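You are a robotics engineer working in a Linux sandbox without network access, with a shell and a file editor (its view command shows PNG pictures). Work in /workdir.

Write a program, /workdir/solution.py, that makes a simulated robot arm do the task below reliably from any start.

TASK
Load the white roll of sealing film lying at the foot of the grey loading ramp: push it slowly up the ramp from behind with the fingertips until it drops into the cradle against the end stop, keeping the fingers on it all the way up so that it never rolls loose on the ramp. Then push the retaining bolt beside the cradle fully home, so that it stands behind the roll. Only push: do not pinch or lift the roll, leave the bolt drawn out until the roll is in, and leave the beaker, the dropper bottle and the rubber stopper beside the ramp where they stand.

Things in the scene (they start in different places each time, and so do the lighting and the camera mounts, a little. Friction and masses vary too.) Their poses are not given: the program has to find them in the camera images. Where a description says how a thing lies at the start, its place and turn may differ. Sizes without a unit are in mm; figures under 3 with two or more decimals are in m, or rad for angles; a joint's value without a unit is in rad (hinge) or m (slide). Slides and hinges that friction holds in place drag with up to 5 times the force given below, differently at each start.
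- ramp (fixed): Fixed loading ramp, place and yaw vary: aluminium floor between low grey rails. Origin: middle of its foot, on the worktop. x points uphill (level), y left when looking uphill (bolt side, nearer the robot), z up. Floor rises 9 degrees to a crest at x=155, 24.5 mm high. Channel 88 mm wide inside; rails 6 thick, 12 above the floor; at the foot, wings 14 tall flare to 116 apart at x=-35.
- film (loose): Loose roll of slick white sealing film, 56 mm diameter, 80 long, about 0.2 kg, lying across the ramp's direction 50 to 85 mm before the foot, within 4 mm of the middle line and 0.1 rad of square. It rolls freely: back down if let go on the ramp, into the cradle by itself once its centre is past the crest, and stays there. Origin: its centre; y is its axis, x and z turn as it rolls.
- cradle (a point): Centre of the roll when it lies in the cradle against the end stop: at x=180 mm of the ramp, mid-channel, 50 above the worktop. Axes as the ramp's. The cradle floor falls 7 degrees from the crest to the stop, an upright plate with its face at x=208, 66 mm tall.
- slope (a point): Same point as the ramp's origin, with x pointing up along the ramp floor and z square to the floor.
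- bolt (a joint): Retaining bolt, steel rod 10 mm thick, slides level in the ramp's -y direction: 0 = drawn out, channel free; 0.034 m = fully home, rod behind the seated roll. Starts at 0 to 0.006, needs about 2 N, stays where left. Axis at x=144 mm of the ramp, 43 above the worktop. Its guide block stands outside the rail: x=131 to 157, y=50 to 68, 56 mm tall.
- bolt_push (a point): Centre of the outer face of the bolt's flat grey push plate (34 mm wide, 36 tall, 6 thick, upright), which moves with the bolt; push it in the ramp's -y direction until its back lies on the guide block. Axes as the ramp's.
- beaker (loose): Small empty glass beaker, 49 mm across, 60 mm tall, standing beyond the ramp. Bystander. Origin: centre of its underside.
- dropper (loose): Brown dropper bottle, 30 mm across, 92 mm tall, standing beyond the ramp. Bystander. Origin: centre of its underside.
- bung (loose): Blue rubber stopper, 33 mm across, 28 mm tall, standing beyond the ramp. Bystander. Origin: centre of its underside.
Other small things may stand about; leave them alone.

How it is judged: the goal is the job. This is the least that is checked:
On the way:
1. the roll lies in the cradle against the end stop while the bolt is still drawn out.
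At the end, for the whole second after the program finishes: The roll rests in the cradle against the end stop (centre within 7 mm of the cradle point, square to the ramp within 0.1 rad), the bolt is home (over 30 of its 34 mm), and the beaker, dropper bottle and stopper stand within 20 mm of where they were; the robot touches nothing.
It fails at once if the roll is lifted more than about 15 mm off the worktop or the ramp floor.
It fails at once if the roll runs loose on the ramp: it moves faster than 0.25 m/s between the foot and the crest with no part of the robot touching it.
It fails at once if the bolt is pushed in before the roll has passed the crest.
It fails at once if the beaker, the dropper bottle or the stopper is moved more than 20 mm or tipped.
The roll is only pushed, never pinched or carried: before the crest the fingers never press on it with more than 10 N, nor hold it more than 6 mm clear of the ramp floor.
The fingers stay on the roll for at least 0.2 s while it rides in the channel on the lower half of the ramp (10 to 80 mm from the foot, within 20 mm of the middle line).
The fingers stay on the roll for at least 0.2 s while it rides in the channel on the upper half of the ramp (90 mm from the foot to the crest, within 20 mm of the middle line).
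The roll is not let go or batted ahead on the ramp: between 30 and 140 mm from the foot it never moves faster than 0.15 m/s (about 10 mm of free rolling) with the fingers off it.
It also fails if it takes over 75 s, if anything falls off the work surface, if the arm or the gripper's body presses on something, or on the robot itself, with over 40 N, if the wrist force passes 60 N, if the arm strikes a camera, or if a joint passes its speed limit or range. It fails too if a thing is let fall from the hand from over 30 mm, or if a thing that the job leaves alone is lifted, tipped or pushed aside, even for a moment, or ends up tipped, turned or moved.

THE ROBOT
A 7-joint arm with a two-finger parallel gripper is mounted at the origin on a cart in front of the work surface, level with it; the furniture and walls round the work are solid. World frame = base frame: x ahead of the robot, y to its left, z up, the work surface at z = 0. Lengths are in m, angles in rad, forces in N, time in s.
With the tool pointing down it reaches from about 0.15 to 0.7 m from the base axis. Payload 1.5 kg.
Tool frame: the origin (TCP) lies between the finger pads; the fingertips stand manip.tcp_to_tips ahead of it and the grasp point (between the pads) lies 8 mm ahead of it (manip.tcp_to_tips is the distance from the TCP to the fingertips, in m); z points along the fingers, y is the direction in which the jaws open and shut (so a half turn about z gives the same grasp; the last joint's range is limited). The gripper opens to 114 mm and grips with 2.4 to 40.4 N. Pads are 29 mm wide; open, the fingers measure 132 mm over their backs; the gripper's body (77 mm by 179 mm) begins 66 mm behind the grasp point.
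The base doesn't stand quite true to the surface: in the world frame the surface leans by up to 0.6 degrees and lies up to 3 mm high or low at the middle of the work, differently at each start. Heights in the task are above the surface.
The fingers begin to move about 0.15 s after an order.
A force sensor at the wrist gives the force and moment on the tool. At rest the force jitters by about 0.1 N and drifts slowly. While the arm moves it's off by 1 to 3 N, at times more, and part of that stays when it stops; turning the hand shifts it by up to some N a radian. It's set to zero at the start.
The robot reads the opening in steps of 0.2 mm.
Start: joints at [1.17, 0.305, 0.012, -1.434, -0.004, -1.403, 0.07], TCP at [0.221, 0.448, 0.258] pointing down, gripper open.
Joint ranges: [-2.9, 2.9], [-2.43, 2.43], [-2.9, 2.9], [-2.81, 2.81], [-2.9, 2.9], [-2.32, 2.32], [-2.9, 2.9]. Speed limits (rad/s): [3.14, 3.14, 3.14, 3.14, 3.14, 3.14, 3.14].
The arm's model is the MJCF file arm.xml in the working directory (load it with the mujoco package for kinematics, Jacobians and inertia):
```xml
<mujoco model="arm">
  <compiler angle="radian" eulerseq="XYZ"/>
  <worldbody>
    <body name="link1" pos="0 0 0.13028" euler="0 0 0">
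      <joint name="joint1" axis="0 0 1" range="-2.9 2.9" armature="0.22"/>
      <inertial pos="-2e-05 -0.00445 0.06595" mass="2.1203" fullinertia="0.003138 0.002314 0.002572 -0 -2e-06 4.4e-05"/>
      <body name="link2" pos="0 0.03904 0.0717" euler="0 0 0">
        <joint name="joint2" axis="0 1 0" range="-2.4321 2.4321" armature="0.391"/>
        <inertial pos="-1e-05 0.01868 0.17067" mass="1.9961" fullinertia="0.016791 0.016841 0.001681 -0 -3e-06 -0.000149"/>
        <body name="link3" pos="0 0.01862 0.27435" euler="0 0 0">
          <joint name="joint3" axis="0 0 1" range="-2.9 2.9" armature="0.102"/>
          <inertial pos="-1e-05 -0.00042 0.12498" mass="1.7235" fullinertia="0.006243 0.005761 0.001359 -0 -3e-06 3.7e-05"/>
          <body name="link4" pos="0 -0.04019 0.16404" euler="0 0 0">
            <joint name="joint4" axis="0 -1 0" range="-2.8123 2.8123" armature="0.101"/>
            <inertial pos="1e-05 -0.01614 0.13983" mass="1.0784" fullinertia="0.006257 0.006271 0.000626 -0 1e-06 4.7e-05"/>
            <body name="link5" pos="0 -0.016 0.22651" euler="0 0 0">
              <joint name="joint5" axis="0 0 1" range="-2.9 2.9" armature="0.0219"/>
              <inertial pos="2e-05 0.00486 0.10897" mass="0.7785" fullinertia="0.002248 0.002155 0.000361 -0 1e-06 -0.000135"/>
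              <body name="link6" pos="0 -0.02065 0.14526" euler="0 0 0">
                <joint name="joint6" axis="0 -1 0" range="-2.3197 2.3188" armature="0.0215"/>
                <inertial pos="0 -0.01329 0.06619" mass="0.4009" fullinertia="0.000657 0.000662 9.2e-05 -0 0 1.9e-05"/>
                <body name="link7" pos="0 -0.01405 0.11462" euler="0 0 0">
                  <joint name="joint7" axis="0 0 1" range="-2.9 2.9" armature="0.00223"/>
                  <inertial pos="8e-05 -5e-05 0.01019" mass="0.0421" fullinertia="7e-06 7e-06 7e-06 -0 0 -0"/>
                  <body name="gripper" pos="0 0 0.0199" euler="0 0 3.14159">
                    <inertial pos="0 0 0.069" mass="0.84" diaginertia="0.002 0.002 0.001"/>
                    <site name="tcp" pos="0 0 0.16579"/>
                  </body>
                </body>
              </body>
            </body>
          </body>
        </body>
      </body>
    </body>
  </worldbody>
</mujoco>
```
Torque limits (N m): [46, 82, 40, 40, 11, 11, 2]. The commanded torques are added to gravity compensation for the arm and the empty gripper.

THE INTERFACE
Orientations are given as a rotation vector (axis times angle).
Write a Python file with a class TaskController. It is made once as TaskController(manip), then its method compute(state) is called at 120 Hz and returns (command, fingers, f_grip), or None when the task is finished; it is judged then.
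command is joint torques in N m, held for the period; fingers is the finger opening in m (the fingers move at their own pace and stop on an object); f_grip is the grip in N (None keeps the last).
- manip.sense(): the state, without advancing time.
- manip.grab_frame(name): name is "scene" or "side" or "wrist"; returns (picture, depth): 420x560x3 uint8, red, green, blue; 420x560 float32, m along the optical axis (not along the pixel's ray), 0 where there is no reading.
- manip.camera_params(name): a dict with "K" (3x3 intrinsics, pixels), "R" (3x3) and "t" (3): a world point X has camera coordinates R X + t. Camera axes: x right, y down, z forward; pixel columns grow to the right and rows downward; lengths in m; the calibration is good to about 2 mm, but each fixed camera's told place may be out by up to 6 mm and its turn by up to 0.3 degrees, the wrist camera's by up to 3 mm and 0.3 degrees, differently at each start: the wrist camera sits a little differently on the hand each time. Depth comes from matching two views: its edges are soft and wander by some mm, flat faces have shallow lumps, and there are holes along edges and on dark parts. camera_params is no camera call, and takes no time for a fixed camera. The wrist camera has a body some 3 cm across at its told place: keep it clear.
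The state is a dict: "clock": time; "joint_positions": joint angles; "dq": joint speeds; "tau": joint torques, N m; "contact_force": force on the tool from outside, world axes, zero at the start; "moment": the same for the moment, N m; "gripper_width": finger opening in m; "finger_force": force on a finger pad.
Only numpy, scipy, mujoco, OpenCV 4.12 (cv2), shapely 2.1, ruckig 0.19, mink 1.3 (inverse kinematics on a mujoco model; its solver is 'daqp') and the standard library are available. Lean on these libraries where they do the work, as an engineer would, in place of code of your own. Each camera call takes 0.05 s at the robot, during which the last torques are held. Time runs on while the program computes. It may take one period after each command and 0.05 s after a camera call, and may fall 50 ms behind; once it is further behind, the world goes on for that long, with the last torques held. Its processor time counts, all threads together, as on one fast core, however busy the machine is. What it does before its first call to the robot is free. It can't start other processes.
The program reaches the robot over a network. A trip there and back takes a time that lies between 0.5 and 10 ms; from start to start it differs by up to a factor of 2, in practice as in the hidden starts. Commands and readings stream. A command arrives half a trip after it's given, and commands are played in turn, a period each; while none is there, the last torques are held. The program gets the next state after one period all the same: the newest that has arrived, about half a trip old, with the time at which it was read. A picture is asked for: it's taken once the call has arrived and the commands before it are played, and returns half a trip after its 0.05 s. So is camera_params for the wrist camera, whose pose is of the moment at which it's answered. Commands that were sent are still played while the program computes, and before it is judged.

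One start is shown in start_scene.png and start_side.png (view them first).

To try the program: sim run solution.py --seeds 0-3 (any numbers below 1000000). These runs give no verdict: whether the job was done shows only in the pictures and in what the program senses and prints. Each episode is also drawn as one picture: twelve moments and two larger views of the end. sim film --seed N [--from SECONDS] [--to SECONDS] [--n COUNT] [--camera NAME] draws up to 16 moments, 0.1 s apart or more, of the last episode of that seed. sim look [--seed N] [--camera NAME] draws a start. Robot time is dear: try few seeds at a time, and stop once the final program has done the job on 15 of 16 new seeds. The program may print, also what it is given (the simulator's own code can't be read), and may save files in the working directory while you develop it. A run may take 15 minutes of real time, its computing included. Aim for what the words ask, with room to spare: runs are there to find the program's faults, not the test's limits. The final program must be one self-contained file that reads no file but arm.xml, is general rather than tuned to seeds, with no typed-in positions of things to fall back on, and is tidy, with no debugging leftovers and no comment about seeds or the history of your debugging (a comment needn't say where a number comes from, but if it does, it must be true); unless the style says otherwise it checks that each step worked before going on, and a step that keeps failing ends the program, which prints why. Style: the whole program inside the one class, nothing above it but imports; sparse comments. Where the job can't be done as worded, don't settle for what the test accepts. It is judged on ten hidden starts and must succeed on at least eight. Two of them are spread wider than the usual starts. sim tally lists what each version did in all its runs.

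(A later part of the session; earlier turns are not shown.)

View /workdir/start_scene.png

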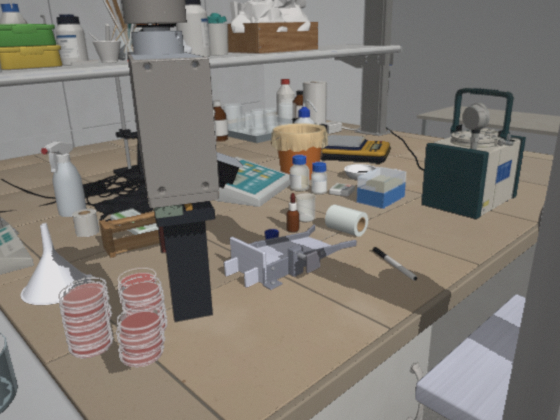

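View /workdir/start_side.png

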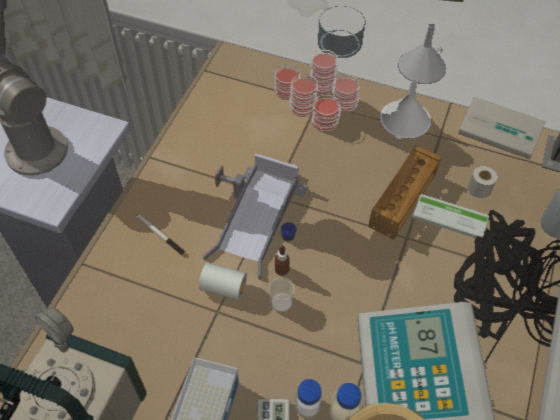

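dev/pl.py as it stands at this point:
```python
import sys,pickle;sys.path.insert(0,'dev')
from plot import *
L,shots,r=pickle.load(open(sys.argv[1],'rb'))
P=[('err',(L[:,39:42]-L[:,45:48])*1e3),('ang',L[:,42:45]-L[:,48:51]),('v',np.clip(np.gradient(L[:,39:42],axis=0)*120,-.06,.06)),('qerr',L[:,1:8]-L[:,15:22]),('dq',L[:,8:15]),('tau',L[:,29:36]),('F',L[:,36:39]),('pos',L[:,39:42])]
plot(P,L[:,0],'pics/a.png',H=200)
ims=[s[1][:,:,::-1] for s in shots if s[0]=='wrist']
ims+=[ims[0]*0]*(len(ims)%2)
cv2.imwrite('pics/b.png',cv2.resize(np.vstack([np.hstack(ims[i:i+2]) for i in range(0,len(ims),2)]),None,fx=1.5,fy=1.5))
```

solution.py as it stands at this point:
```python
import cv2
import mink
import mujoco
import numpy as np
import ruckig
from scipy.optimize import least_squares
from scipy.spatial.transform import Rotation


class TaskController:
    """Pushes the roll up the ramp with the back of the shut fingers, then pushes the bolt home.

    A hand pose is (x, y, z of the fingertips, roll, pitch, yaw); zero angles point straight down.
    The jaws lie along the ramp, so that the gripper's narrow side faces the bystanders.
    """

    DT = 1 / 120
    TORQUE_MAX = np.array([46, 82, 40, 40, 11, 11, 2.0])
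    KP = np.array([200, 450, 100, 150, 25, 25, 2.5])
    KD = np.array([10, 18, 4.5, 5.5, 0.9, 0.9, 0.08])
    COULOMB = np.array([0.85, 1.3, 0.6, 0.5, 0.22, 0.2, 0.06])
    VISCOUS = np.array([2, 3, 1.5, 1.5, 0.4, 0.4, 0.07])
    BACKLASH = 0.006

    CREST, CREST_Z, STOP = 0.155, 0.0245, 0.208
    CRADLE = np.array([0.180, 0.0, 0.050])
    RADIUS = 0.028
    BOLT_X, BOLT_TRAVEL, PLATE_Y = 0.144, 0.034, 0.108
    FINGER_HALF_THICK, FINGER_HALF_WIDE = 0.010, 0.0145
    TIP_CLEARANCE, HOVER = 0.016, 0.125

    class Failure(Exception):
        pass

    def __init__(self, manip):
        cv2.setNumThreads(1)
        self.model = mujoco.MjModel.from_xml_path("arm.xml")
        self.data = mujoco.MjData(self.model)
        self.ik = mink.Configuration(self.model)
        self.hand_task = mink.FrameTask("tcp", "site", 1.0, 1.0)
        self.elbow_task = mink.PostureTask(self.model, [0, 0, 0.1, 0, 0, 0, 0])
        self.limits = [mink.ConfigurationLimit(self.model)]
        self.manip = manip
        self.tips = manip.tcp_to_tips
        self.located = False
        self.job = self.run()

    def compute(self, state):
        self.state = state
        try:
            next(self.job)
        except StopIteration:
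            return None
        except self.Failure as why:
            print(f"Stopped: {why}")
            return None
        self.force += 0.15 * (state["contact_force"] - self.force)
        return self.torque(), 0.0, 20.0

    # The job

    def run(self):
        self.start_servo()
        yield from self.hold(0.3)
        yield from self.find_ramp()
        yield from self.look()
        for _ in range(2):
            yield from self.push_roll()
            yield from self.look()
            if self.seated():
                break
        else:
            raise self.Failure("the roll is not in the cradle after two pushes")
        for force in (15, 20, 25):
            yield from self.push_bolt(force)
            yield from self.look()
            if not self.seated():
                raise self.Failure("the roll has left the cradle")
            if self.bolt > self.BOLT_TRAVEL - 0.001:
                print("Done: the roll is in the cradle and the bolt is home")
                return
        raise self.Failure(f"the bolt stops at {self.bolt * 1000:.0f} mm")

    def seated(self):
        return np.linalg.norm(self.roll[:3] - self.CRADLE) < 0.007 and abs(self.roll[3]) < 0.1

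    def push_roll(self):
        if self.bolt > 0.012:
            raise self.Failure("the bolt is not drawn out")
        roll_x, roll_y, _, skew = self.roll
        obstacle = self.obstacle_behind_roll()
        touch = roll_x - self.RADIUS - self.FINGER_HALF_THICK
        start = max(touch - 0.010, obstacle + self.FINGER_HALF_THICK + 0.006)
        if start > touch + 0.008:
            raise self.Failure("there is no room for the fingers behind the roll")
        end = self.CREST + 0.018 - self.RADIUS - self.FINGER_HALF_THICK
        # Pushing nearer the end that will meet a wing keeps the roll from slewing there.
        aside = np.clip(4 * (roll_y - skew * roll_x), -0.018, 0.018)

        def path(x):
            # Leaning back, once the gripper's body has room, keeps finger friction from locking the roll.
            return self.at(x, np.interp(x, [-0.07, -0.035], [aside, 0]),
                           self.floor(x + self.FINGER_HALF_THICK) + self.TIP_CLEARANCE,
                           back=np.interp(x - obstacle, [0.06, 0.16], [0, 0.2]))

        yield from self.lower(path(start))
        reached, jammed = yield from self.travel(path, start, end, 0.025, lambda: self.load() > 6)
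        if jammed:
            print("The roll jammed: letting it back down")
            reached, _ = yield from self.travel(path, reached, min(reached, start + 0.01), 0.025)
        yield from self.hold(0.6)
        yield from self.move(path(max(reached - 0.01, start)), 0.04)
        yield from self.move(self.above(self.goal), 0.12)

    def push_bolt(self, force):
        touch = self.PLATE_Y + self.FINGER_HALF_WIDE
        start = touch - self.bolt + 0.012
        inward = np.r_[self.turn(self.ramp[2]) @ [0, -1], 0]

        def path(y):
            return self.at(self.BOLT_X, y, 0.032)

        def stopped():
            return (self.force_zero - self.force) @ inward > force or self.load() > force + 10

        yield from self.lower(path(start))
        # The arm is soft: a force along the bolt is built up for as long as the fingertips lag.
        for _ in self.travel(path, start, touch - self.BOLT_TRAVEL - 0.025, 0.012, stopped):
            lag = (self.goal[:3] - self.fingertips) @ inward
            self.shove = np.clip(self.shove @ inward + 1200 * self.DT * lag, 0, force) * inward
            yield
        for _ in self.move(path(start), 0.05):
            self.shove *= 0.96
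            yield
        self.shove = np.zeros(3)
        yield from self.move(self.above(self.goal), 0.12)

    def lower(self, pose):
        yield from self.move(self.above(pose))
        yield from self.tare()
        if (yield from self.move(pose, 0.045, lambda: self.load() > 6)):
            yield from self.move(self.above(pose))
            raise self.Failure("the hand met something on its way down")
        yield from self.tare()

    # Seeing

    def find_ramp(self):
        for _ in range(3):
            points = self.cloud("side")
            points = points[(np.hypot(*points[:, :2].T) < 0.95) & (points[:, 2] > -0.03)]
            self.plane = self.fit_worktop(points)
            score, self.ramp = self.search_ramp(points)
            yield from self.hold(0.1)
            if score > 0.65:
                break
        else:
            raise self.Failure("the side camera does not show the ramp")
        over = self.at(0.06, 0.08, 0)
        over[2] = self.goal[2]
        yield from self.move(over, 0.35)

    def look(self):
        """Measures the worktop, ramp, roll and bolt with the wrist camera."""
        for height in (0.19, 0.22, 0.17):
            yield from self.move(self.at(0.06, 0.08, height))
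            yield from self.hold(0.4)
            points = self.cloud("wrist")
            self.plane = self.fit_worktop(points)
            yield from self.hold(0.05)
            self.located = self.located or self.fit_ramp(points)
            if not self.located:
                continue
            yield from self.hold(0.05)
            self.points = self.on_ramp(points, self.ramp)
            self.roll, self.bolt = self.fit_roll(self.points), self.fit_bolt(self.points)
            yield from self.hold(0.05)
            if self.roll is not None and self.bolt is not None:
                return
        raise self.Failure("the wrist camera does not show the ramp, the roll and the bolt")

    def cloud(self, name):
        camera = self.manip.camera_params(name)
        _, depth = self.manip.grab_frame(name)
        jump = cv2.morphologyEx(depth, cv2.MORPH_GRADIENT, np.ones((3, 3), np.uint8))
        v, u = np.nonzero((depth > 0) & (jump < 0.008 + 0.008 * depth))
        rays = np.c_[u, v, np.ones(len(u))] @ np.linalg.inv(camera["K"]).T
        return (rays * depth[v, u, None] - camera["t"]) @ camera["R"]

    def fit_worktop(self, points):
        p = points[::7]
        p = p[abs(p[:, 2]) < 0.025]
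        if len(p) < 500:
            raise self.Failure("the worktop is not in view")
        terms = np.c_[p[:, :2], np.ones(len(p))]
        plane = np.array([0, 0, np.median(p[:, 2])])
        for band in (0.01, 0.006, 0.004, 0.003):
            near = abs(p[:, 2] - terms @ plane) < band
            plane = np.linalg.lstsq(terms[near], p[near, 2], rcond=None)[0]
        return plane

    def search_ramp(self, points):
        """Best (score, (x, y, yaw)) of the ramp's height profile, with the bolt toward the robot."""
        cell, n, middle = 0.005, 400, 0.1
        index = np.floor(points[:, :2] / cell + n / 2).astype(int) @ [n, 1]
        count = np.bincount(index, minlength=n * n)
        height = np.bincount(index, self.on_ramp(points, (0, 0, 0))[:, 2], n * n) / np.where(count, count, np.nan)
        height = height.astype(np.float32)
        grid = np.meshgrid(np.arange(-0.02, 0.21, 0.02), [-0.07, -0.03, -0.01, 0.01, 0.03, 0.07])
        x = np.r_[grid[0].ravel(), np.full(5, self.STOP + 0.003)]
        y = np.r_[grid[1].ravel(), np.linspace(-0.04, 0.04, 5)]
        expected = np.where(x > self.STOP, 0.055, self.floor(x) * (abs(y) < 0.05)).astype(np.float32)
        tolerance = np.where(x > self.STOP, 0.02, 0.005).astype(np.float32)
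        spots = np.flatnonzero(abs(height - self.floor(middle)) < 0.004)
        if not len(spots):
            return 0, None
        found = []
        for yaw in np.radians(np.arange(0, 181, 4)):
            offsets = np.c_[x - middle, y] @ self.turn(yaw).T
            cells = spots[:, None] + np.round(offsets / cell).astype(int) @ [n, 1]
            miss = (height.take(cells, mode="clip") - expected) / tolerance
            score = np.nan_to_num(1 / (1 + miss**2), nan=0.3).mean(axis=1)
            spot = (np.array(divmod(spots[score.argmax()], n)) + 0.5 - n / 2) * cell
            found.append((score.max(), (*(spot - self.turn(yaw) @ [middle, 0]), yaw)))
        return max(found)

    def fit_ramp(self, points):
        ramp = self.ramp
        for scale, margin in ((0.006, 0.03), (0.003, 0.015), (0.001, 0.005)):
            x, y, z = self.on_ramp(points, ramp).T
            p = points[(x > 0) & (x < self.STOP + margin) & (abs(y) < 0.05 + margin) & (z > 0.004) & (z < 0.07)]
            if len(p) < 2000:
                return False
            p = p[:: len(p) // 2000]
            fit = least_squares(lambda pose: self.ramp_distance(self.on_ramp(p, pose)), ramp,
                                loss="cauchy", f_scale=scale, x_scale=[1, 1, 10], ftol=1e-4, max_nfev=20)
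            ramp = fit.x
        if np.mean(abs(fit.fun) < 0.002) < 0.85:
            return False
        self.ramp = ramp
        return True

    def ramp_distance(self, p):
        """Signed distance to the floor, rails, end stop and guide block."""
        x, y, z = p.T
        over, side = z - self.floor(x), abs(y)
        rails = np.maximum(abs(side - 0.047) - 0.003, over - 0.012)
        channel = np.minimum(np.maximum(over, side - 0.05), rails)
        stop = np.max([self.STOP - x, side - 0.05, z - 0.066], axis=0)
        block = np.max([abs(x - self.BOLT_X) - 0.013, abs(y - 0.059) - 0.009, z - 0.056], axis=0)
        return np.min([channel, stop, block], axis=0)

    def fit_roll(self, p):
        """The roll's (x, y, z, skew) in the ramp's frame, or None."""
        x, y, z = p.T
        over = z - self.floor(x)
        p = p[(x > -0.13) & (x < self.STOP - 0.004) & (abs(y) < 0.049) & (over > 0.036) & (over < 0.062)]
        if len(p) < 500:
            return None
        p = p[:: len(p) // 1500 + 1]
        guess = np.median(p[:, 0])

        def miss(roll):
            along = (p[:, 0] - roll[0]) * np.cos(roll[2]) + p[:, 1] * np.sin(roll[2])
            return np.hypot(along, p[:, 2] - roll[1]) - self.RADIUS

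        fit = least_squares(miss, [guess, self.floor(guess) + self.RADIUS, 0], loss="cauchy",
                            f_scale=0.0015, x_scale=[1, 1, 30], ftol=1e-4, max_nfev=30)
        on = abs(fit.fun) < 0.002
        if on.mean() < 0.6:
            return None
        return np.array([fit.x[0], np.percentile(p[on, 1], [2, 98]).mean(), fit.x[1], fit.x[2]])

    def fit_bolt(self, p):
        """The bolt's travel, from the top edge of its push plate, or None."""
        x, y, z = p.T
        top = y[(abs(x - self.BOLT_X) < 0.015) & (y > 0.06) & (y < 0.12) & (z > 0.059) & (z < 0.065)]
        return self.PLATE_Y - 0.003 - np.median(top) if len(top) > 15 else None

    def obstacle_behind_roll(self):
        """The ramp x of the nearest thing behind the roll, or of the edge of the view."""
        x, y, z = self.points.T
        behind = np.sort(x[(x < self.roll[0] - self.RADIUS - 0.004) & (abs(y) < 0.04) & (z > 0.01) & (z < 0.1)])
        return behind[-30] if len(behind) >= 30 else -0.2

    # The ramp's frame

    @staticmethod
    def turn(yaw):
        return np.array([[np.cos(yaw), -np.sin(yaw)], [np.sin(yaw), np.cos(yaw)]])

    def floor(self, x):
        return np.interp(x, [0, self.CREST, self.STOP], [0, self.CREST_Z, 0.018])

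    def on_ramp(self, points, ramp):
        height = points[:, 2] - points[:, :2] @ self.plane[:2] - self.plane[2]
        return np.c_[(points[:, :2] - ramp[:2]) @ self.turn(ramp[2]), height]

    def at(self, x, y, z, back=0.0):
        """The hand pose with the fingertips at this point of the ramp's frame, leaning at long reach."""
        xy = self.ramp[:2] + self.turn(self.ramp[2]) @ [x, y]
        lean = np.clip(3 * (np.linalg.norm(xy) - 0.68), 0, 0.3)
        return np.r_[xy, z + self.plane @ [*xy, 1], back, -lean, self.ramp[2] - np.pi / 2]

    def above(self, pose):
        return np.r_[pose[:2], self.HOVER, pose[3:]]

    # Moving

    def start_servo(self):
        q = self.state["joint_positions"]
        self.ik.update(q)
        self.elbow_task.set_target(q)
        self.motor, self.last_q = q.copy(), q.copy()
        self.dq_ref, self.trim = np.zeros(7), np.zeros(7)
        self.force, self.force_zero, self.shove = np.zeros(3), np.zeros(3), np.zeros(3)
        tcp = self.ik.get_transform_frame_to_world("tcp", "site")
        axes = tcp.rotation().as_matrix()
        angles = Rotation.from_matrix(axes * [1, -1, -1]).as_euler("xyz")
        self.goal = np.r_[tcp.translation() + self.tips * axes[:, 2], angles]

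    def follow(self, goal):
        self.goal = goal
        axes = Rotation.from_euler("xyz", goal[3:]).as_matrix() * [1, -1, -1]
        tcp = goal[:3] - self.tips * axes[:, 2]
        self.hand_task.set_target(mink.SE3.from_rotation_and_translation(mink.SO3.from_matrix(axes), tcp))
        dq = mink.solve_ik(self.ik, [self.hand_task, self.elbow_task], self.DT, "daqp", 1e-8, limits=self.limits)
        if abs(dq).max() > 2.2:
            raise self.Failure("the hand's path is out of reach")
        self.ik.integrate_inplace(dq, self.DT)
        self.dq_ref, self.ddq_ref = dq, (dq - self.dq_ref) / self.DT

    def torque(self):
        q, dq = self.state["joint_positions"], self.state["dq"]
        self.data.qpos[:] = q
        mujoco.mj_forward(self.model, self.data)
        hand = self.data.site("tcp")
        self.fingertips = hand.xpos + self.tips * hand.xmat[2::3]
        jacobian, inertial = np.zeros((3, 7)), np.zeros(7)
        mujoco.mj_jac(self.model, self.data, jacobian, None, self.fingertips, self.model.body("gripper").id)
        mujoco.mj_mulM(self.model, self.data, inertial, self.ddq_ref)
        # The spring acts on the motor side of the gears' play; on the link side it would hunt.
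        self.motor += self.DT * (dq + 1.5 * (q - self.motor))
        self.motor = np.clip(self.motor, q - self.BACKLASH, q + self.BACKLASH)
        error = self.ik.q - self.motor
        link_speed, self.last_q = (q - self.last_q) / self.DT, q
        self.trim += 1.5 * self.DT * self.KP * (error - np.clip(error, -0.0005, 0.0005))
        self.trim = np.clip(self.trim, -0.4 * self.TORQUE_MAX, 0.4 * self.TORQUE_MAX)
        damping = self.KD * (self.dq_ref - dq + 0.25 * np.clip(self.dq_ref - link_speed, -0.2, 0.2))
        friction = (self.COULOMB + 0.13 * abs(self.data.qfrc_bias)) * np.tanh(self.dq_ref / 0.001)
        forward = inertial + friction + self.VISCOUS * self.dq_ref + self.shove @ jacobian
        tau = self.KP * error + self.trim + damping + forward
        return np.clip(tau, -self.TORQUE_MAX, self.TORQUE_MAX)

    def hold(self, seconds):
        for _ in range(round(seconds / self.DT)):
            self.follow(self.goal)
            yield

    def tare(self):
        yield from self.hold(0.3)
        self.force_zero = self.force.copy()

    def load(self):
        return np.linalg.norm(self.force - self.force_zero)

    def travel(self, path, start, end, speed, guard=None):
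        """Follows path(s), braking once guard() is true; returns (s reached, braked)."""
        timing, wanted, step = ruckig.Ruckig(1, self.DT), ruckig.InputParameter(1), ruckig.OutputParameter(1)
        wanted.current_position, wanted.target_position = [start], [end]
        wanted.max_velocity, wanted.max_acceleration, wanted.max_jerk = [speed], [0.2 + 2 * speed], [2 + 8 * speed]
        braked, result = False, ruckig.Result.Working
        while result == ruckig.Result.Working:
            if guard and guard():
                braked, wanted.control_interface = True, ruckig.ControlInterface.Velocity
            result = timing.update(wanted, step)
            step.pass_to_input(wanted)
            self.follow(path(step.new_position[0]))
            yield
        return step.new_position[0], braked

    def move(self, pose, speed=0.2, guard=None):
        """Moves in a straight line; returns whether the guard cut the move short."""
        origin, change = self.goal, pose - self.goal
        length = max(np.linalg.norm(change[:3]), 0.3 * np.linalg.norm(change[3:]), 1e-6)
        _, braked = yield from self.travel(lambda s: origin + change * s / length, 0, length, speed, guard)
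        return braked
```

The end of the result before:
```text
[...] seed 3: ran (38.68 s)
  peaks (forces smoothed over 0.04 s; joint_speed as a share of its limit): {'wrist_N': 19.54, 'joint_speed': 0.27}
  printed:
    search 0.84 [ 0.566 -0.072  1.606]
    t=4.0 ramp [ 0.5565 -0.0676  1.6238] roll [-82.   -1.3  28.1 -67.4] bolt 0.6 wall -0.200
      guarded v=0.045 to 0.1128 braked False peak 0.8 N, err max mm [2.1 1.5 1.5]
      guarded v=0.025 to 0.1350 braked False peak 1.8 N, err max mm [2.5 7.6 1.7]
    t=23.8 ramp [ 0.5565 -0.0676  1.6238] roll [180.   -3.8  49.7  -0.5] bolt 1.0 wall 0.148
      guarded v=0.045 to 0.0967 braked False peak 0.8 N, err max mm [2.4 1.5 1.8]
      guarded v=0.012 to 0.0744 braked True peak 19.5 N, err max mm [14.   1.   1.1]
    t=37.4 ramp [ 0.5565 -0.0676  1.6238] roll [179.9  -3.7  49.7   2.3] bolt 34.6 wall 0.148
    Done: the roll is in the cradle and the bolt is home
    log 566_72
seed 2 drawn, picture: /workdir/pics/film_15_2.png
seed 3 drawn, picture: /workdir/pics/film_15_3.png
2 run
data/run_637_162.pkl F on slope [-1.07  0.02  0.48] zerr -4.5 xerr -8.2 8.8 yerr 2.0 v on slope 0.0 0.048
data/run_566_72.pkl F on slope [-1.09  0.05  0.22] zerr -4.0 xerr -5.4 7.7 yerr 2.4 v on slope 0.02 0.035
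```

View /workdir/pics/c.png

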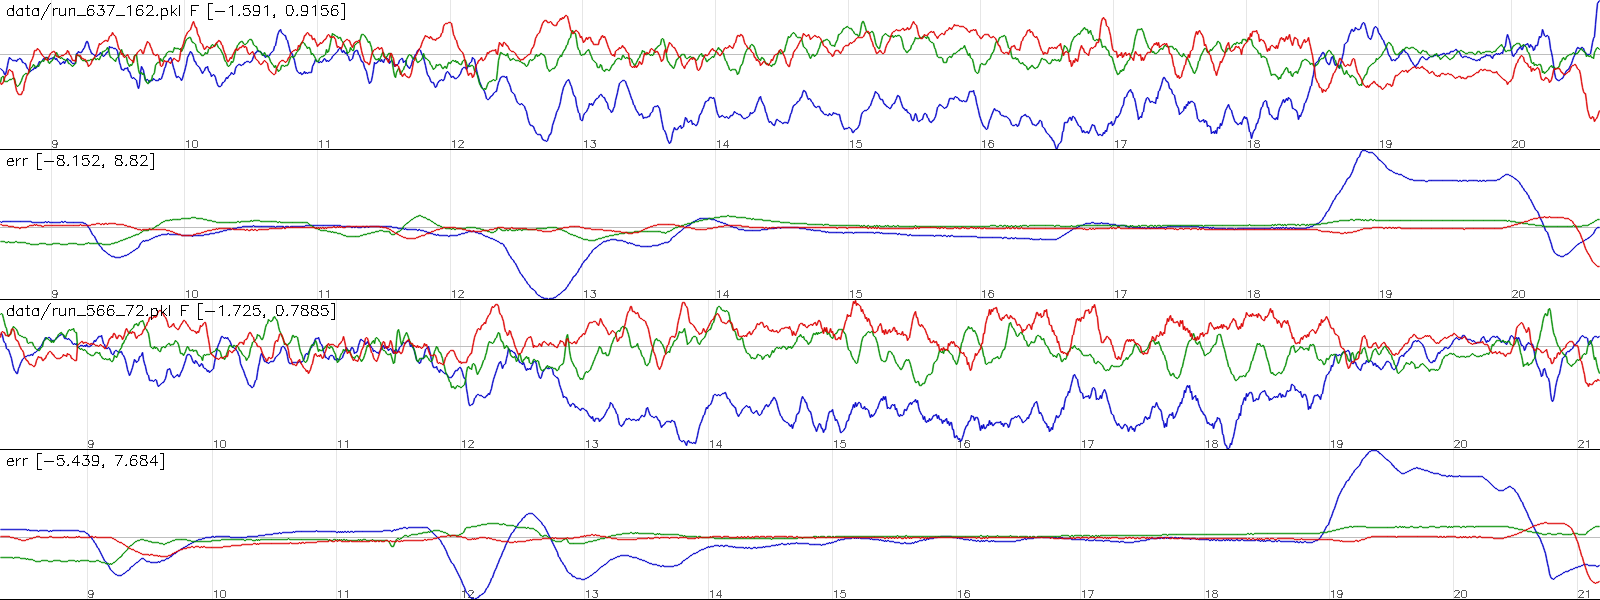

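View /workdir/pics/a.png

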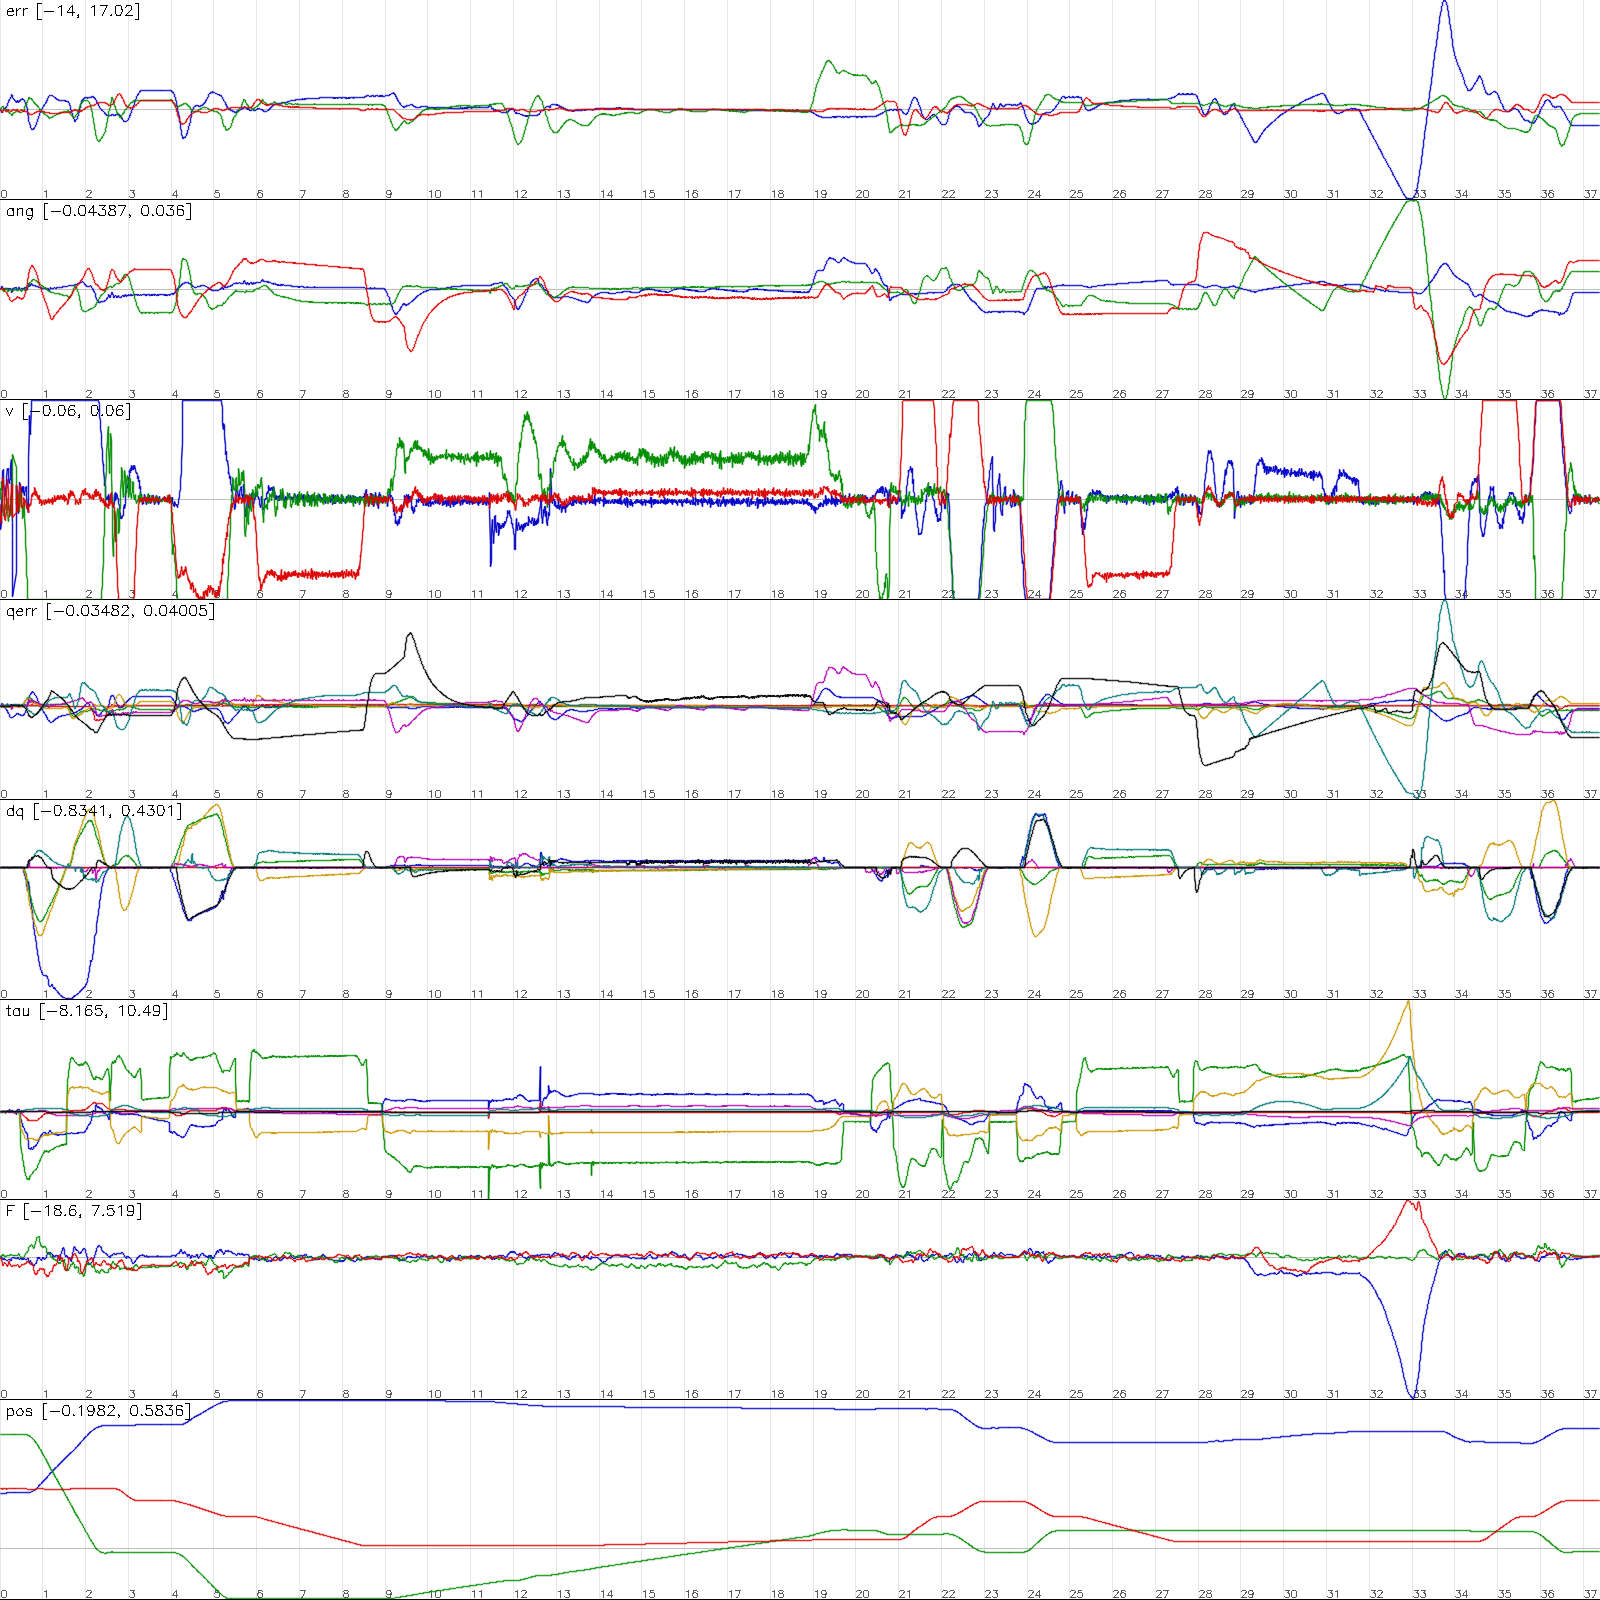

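```bash
cd /workdir; python - <<'E'
s=open('solution.py').read()
s=s.replace('''        behind = np.sort(x[(x < self.roll[0] - self.RADIUS - 0.004) & (abs(y) < 0.04) & (z > 0.01) & (z < 0.1)])
''','''        standing = (abs(y) < 0.04) & (z > self.floor(x) + 0.01) & (z < 0.1)
        behind = np.sort(x[standing & (x < self.roll[0] - self.RADIUS - 0.004)])
''')
s=s.replace('''                print("Done: the roll is in the cradle and the bolt is home")
''','''                miss = np.linalg.norm(self.roll[:3] - self.CRADLE)
                print(f"Done: roll {miss * 1000:.1f} mm from the cradle point, bolt in by {self.bolt * 1000:.1f} mm")
''')
open('solution.py','w').write(s)
E
cat solution.py dev/wrap_tail.py > dev/faults.py; cat >> dev/faults.py <<'E'
_L = TaskController
class TaskController(_L):
    pushes = bolts = 0
    def push_roll(s):
        s.pushes += 1; yield from super().push_roll()
    def push_bolt(s, f):
        s.bolts += 1; yield from super().push_bolt(f)
    def obstacle_behind_roll(s):
        return s.roll[0] - 0.028 - 0.021 if s.pushes == 1 and s.roll[0] < 0 else super().obstacle_behind_roll()
    def load(s):
        x, y, z = s.on_ramp(s.goal[None, :3], s.ramp)[0]
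        if s.pushes == 1 and x > 0.0 and z < .05: return 7
        if s.bolts == 1 and y < 0.107 and z < .05: return 30
        return super().load()
E
sim run dev/faults.py --seeds 1; python dev/pl.py $(ls -t data/run_* | sed -n 1p)
```

View /workdir/pics/b.png

```text
seed 1: ran (62.2 s, 0.08 s of it while the program computed)
  peaks (forces smoothed over 0.04 s; joint_speed as a share of its limit): {'wrist_N': 26.0, 'joint_speed': 0.27}
  printed:
    search 0.81 [ 0.605 -0.116  1.745]
    t=4.2 ramp [ 0.5931 -0.1066  1.7508] roll [-74.   -1.5  27.9 -12.9] bolt 6.1 wall -0.200
      guarded v=0.045 to 0.1100 braked False peak 2.2 N, err max mm [4.8 3.2 3.6]
      guarded v=0.025 to 0.0028 braked True peak 1.7 N, err max mm [2.  3.  3.6]
    The roll jammed: letting it back down
    t=22.4 ramp [ 0.5931 -0.1066  1.7508] roll [-5.4 -1.2 28.  -5.2] bolt 5.9 wall -0.054
      guarded v=0.045 to 0.1098 braked False peak 0.8 N, err max mm [1.7 1.7 2.2]
      guarded v=0.025 to 0.1350 braked False peak 1.3 N, err max mm [2.4 6.1 2.6]
    t=38.7 ramp [ 0.5931 -0.1066  1.7508] roll [179.9  -1.9  49.6   3.6] bolt 6.0 wall -0.200
      guarded v=0.045 to 0.0920 braked False peak 1.1 N, err max mm [2.4 1.6 1.7]
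      guarded v=0.012 to 0.1060 braked True peak 3.7 N, err max mm [5.7 1.3 1.2]
    t=48.4 ramp [ 0.5931 -0.1066  1.7508] roll [180.   -1.7  49.6   3.9] bolt 13.6 wall -0.200
      guarded v=0.045 to 0.0920 braked False peak 1.1 N, err max mm [2.4 2.3 1.4]
      guarded v=0.012 to 0.0713 braked True peak 25.2 N, err max mm [15.   3.   1.3]
    t=60.9 ramp [ 0.5931 -0.1066  1.7508] roll [179.9  -1.8  49.6   2.2] bolt 35.3 wall 0.146
    Done: roll 1.8 mm from the cradle point, bolt in by 35.3 mm
    log 605_116
seed 1 drawn, picture: /workdir/pics/film_16_1.png
1 run
```

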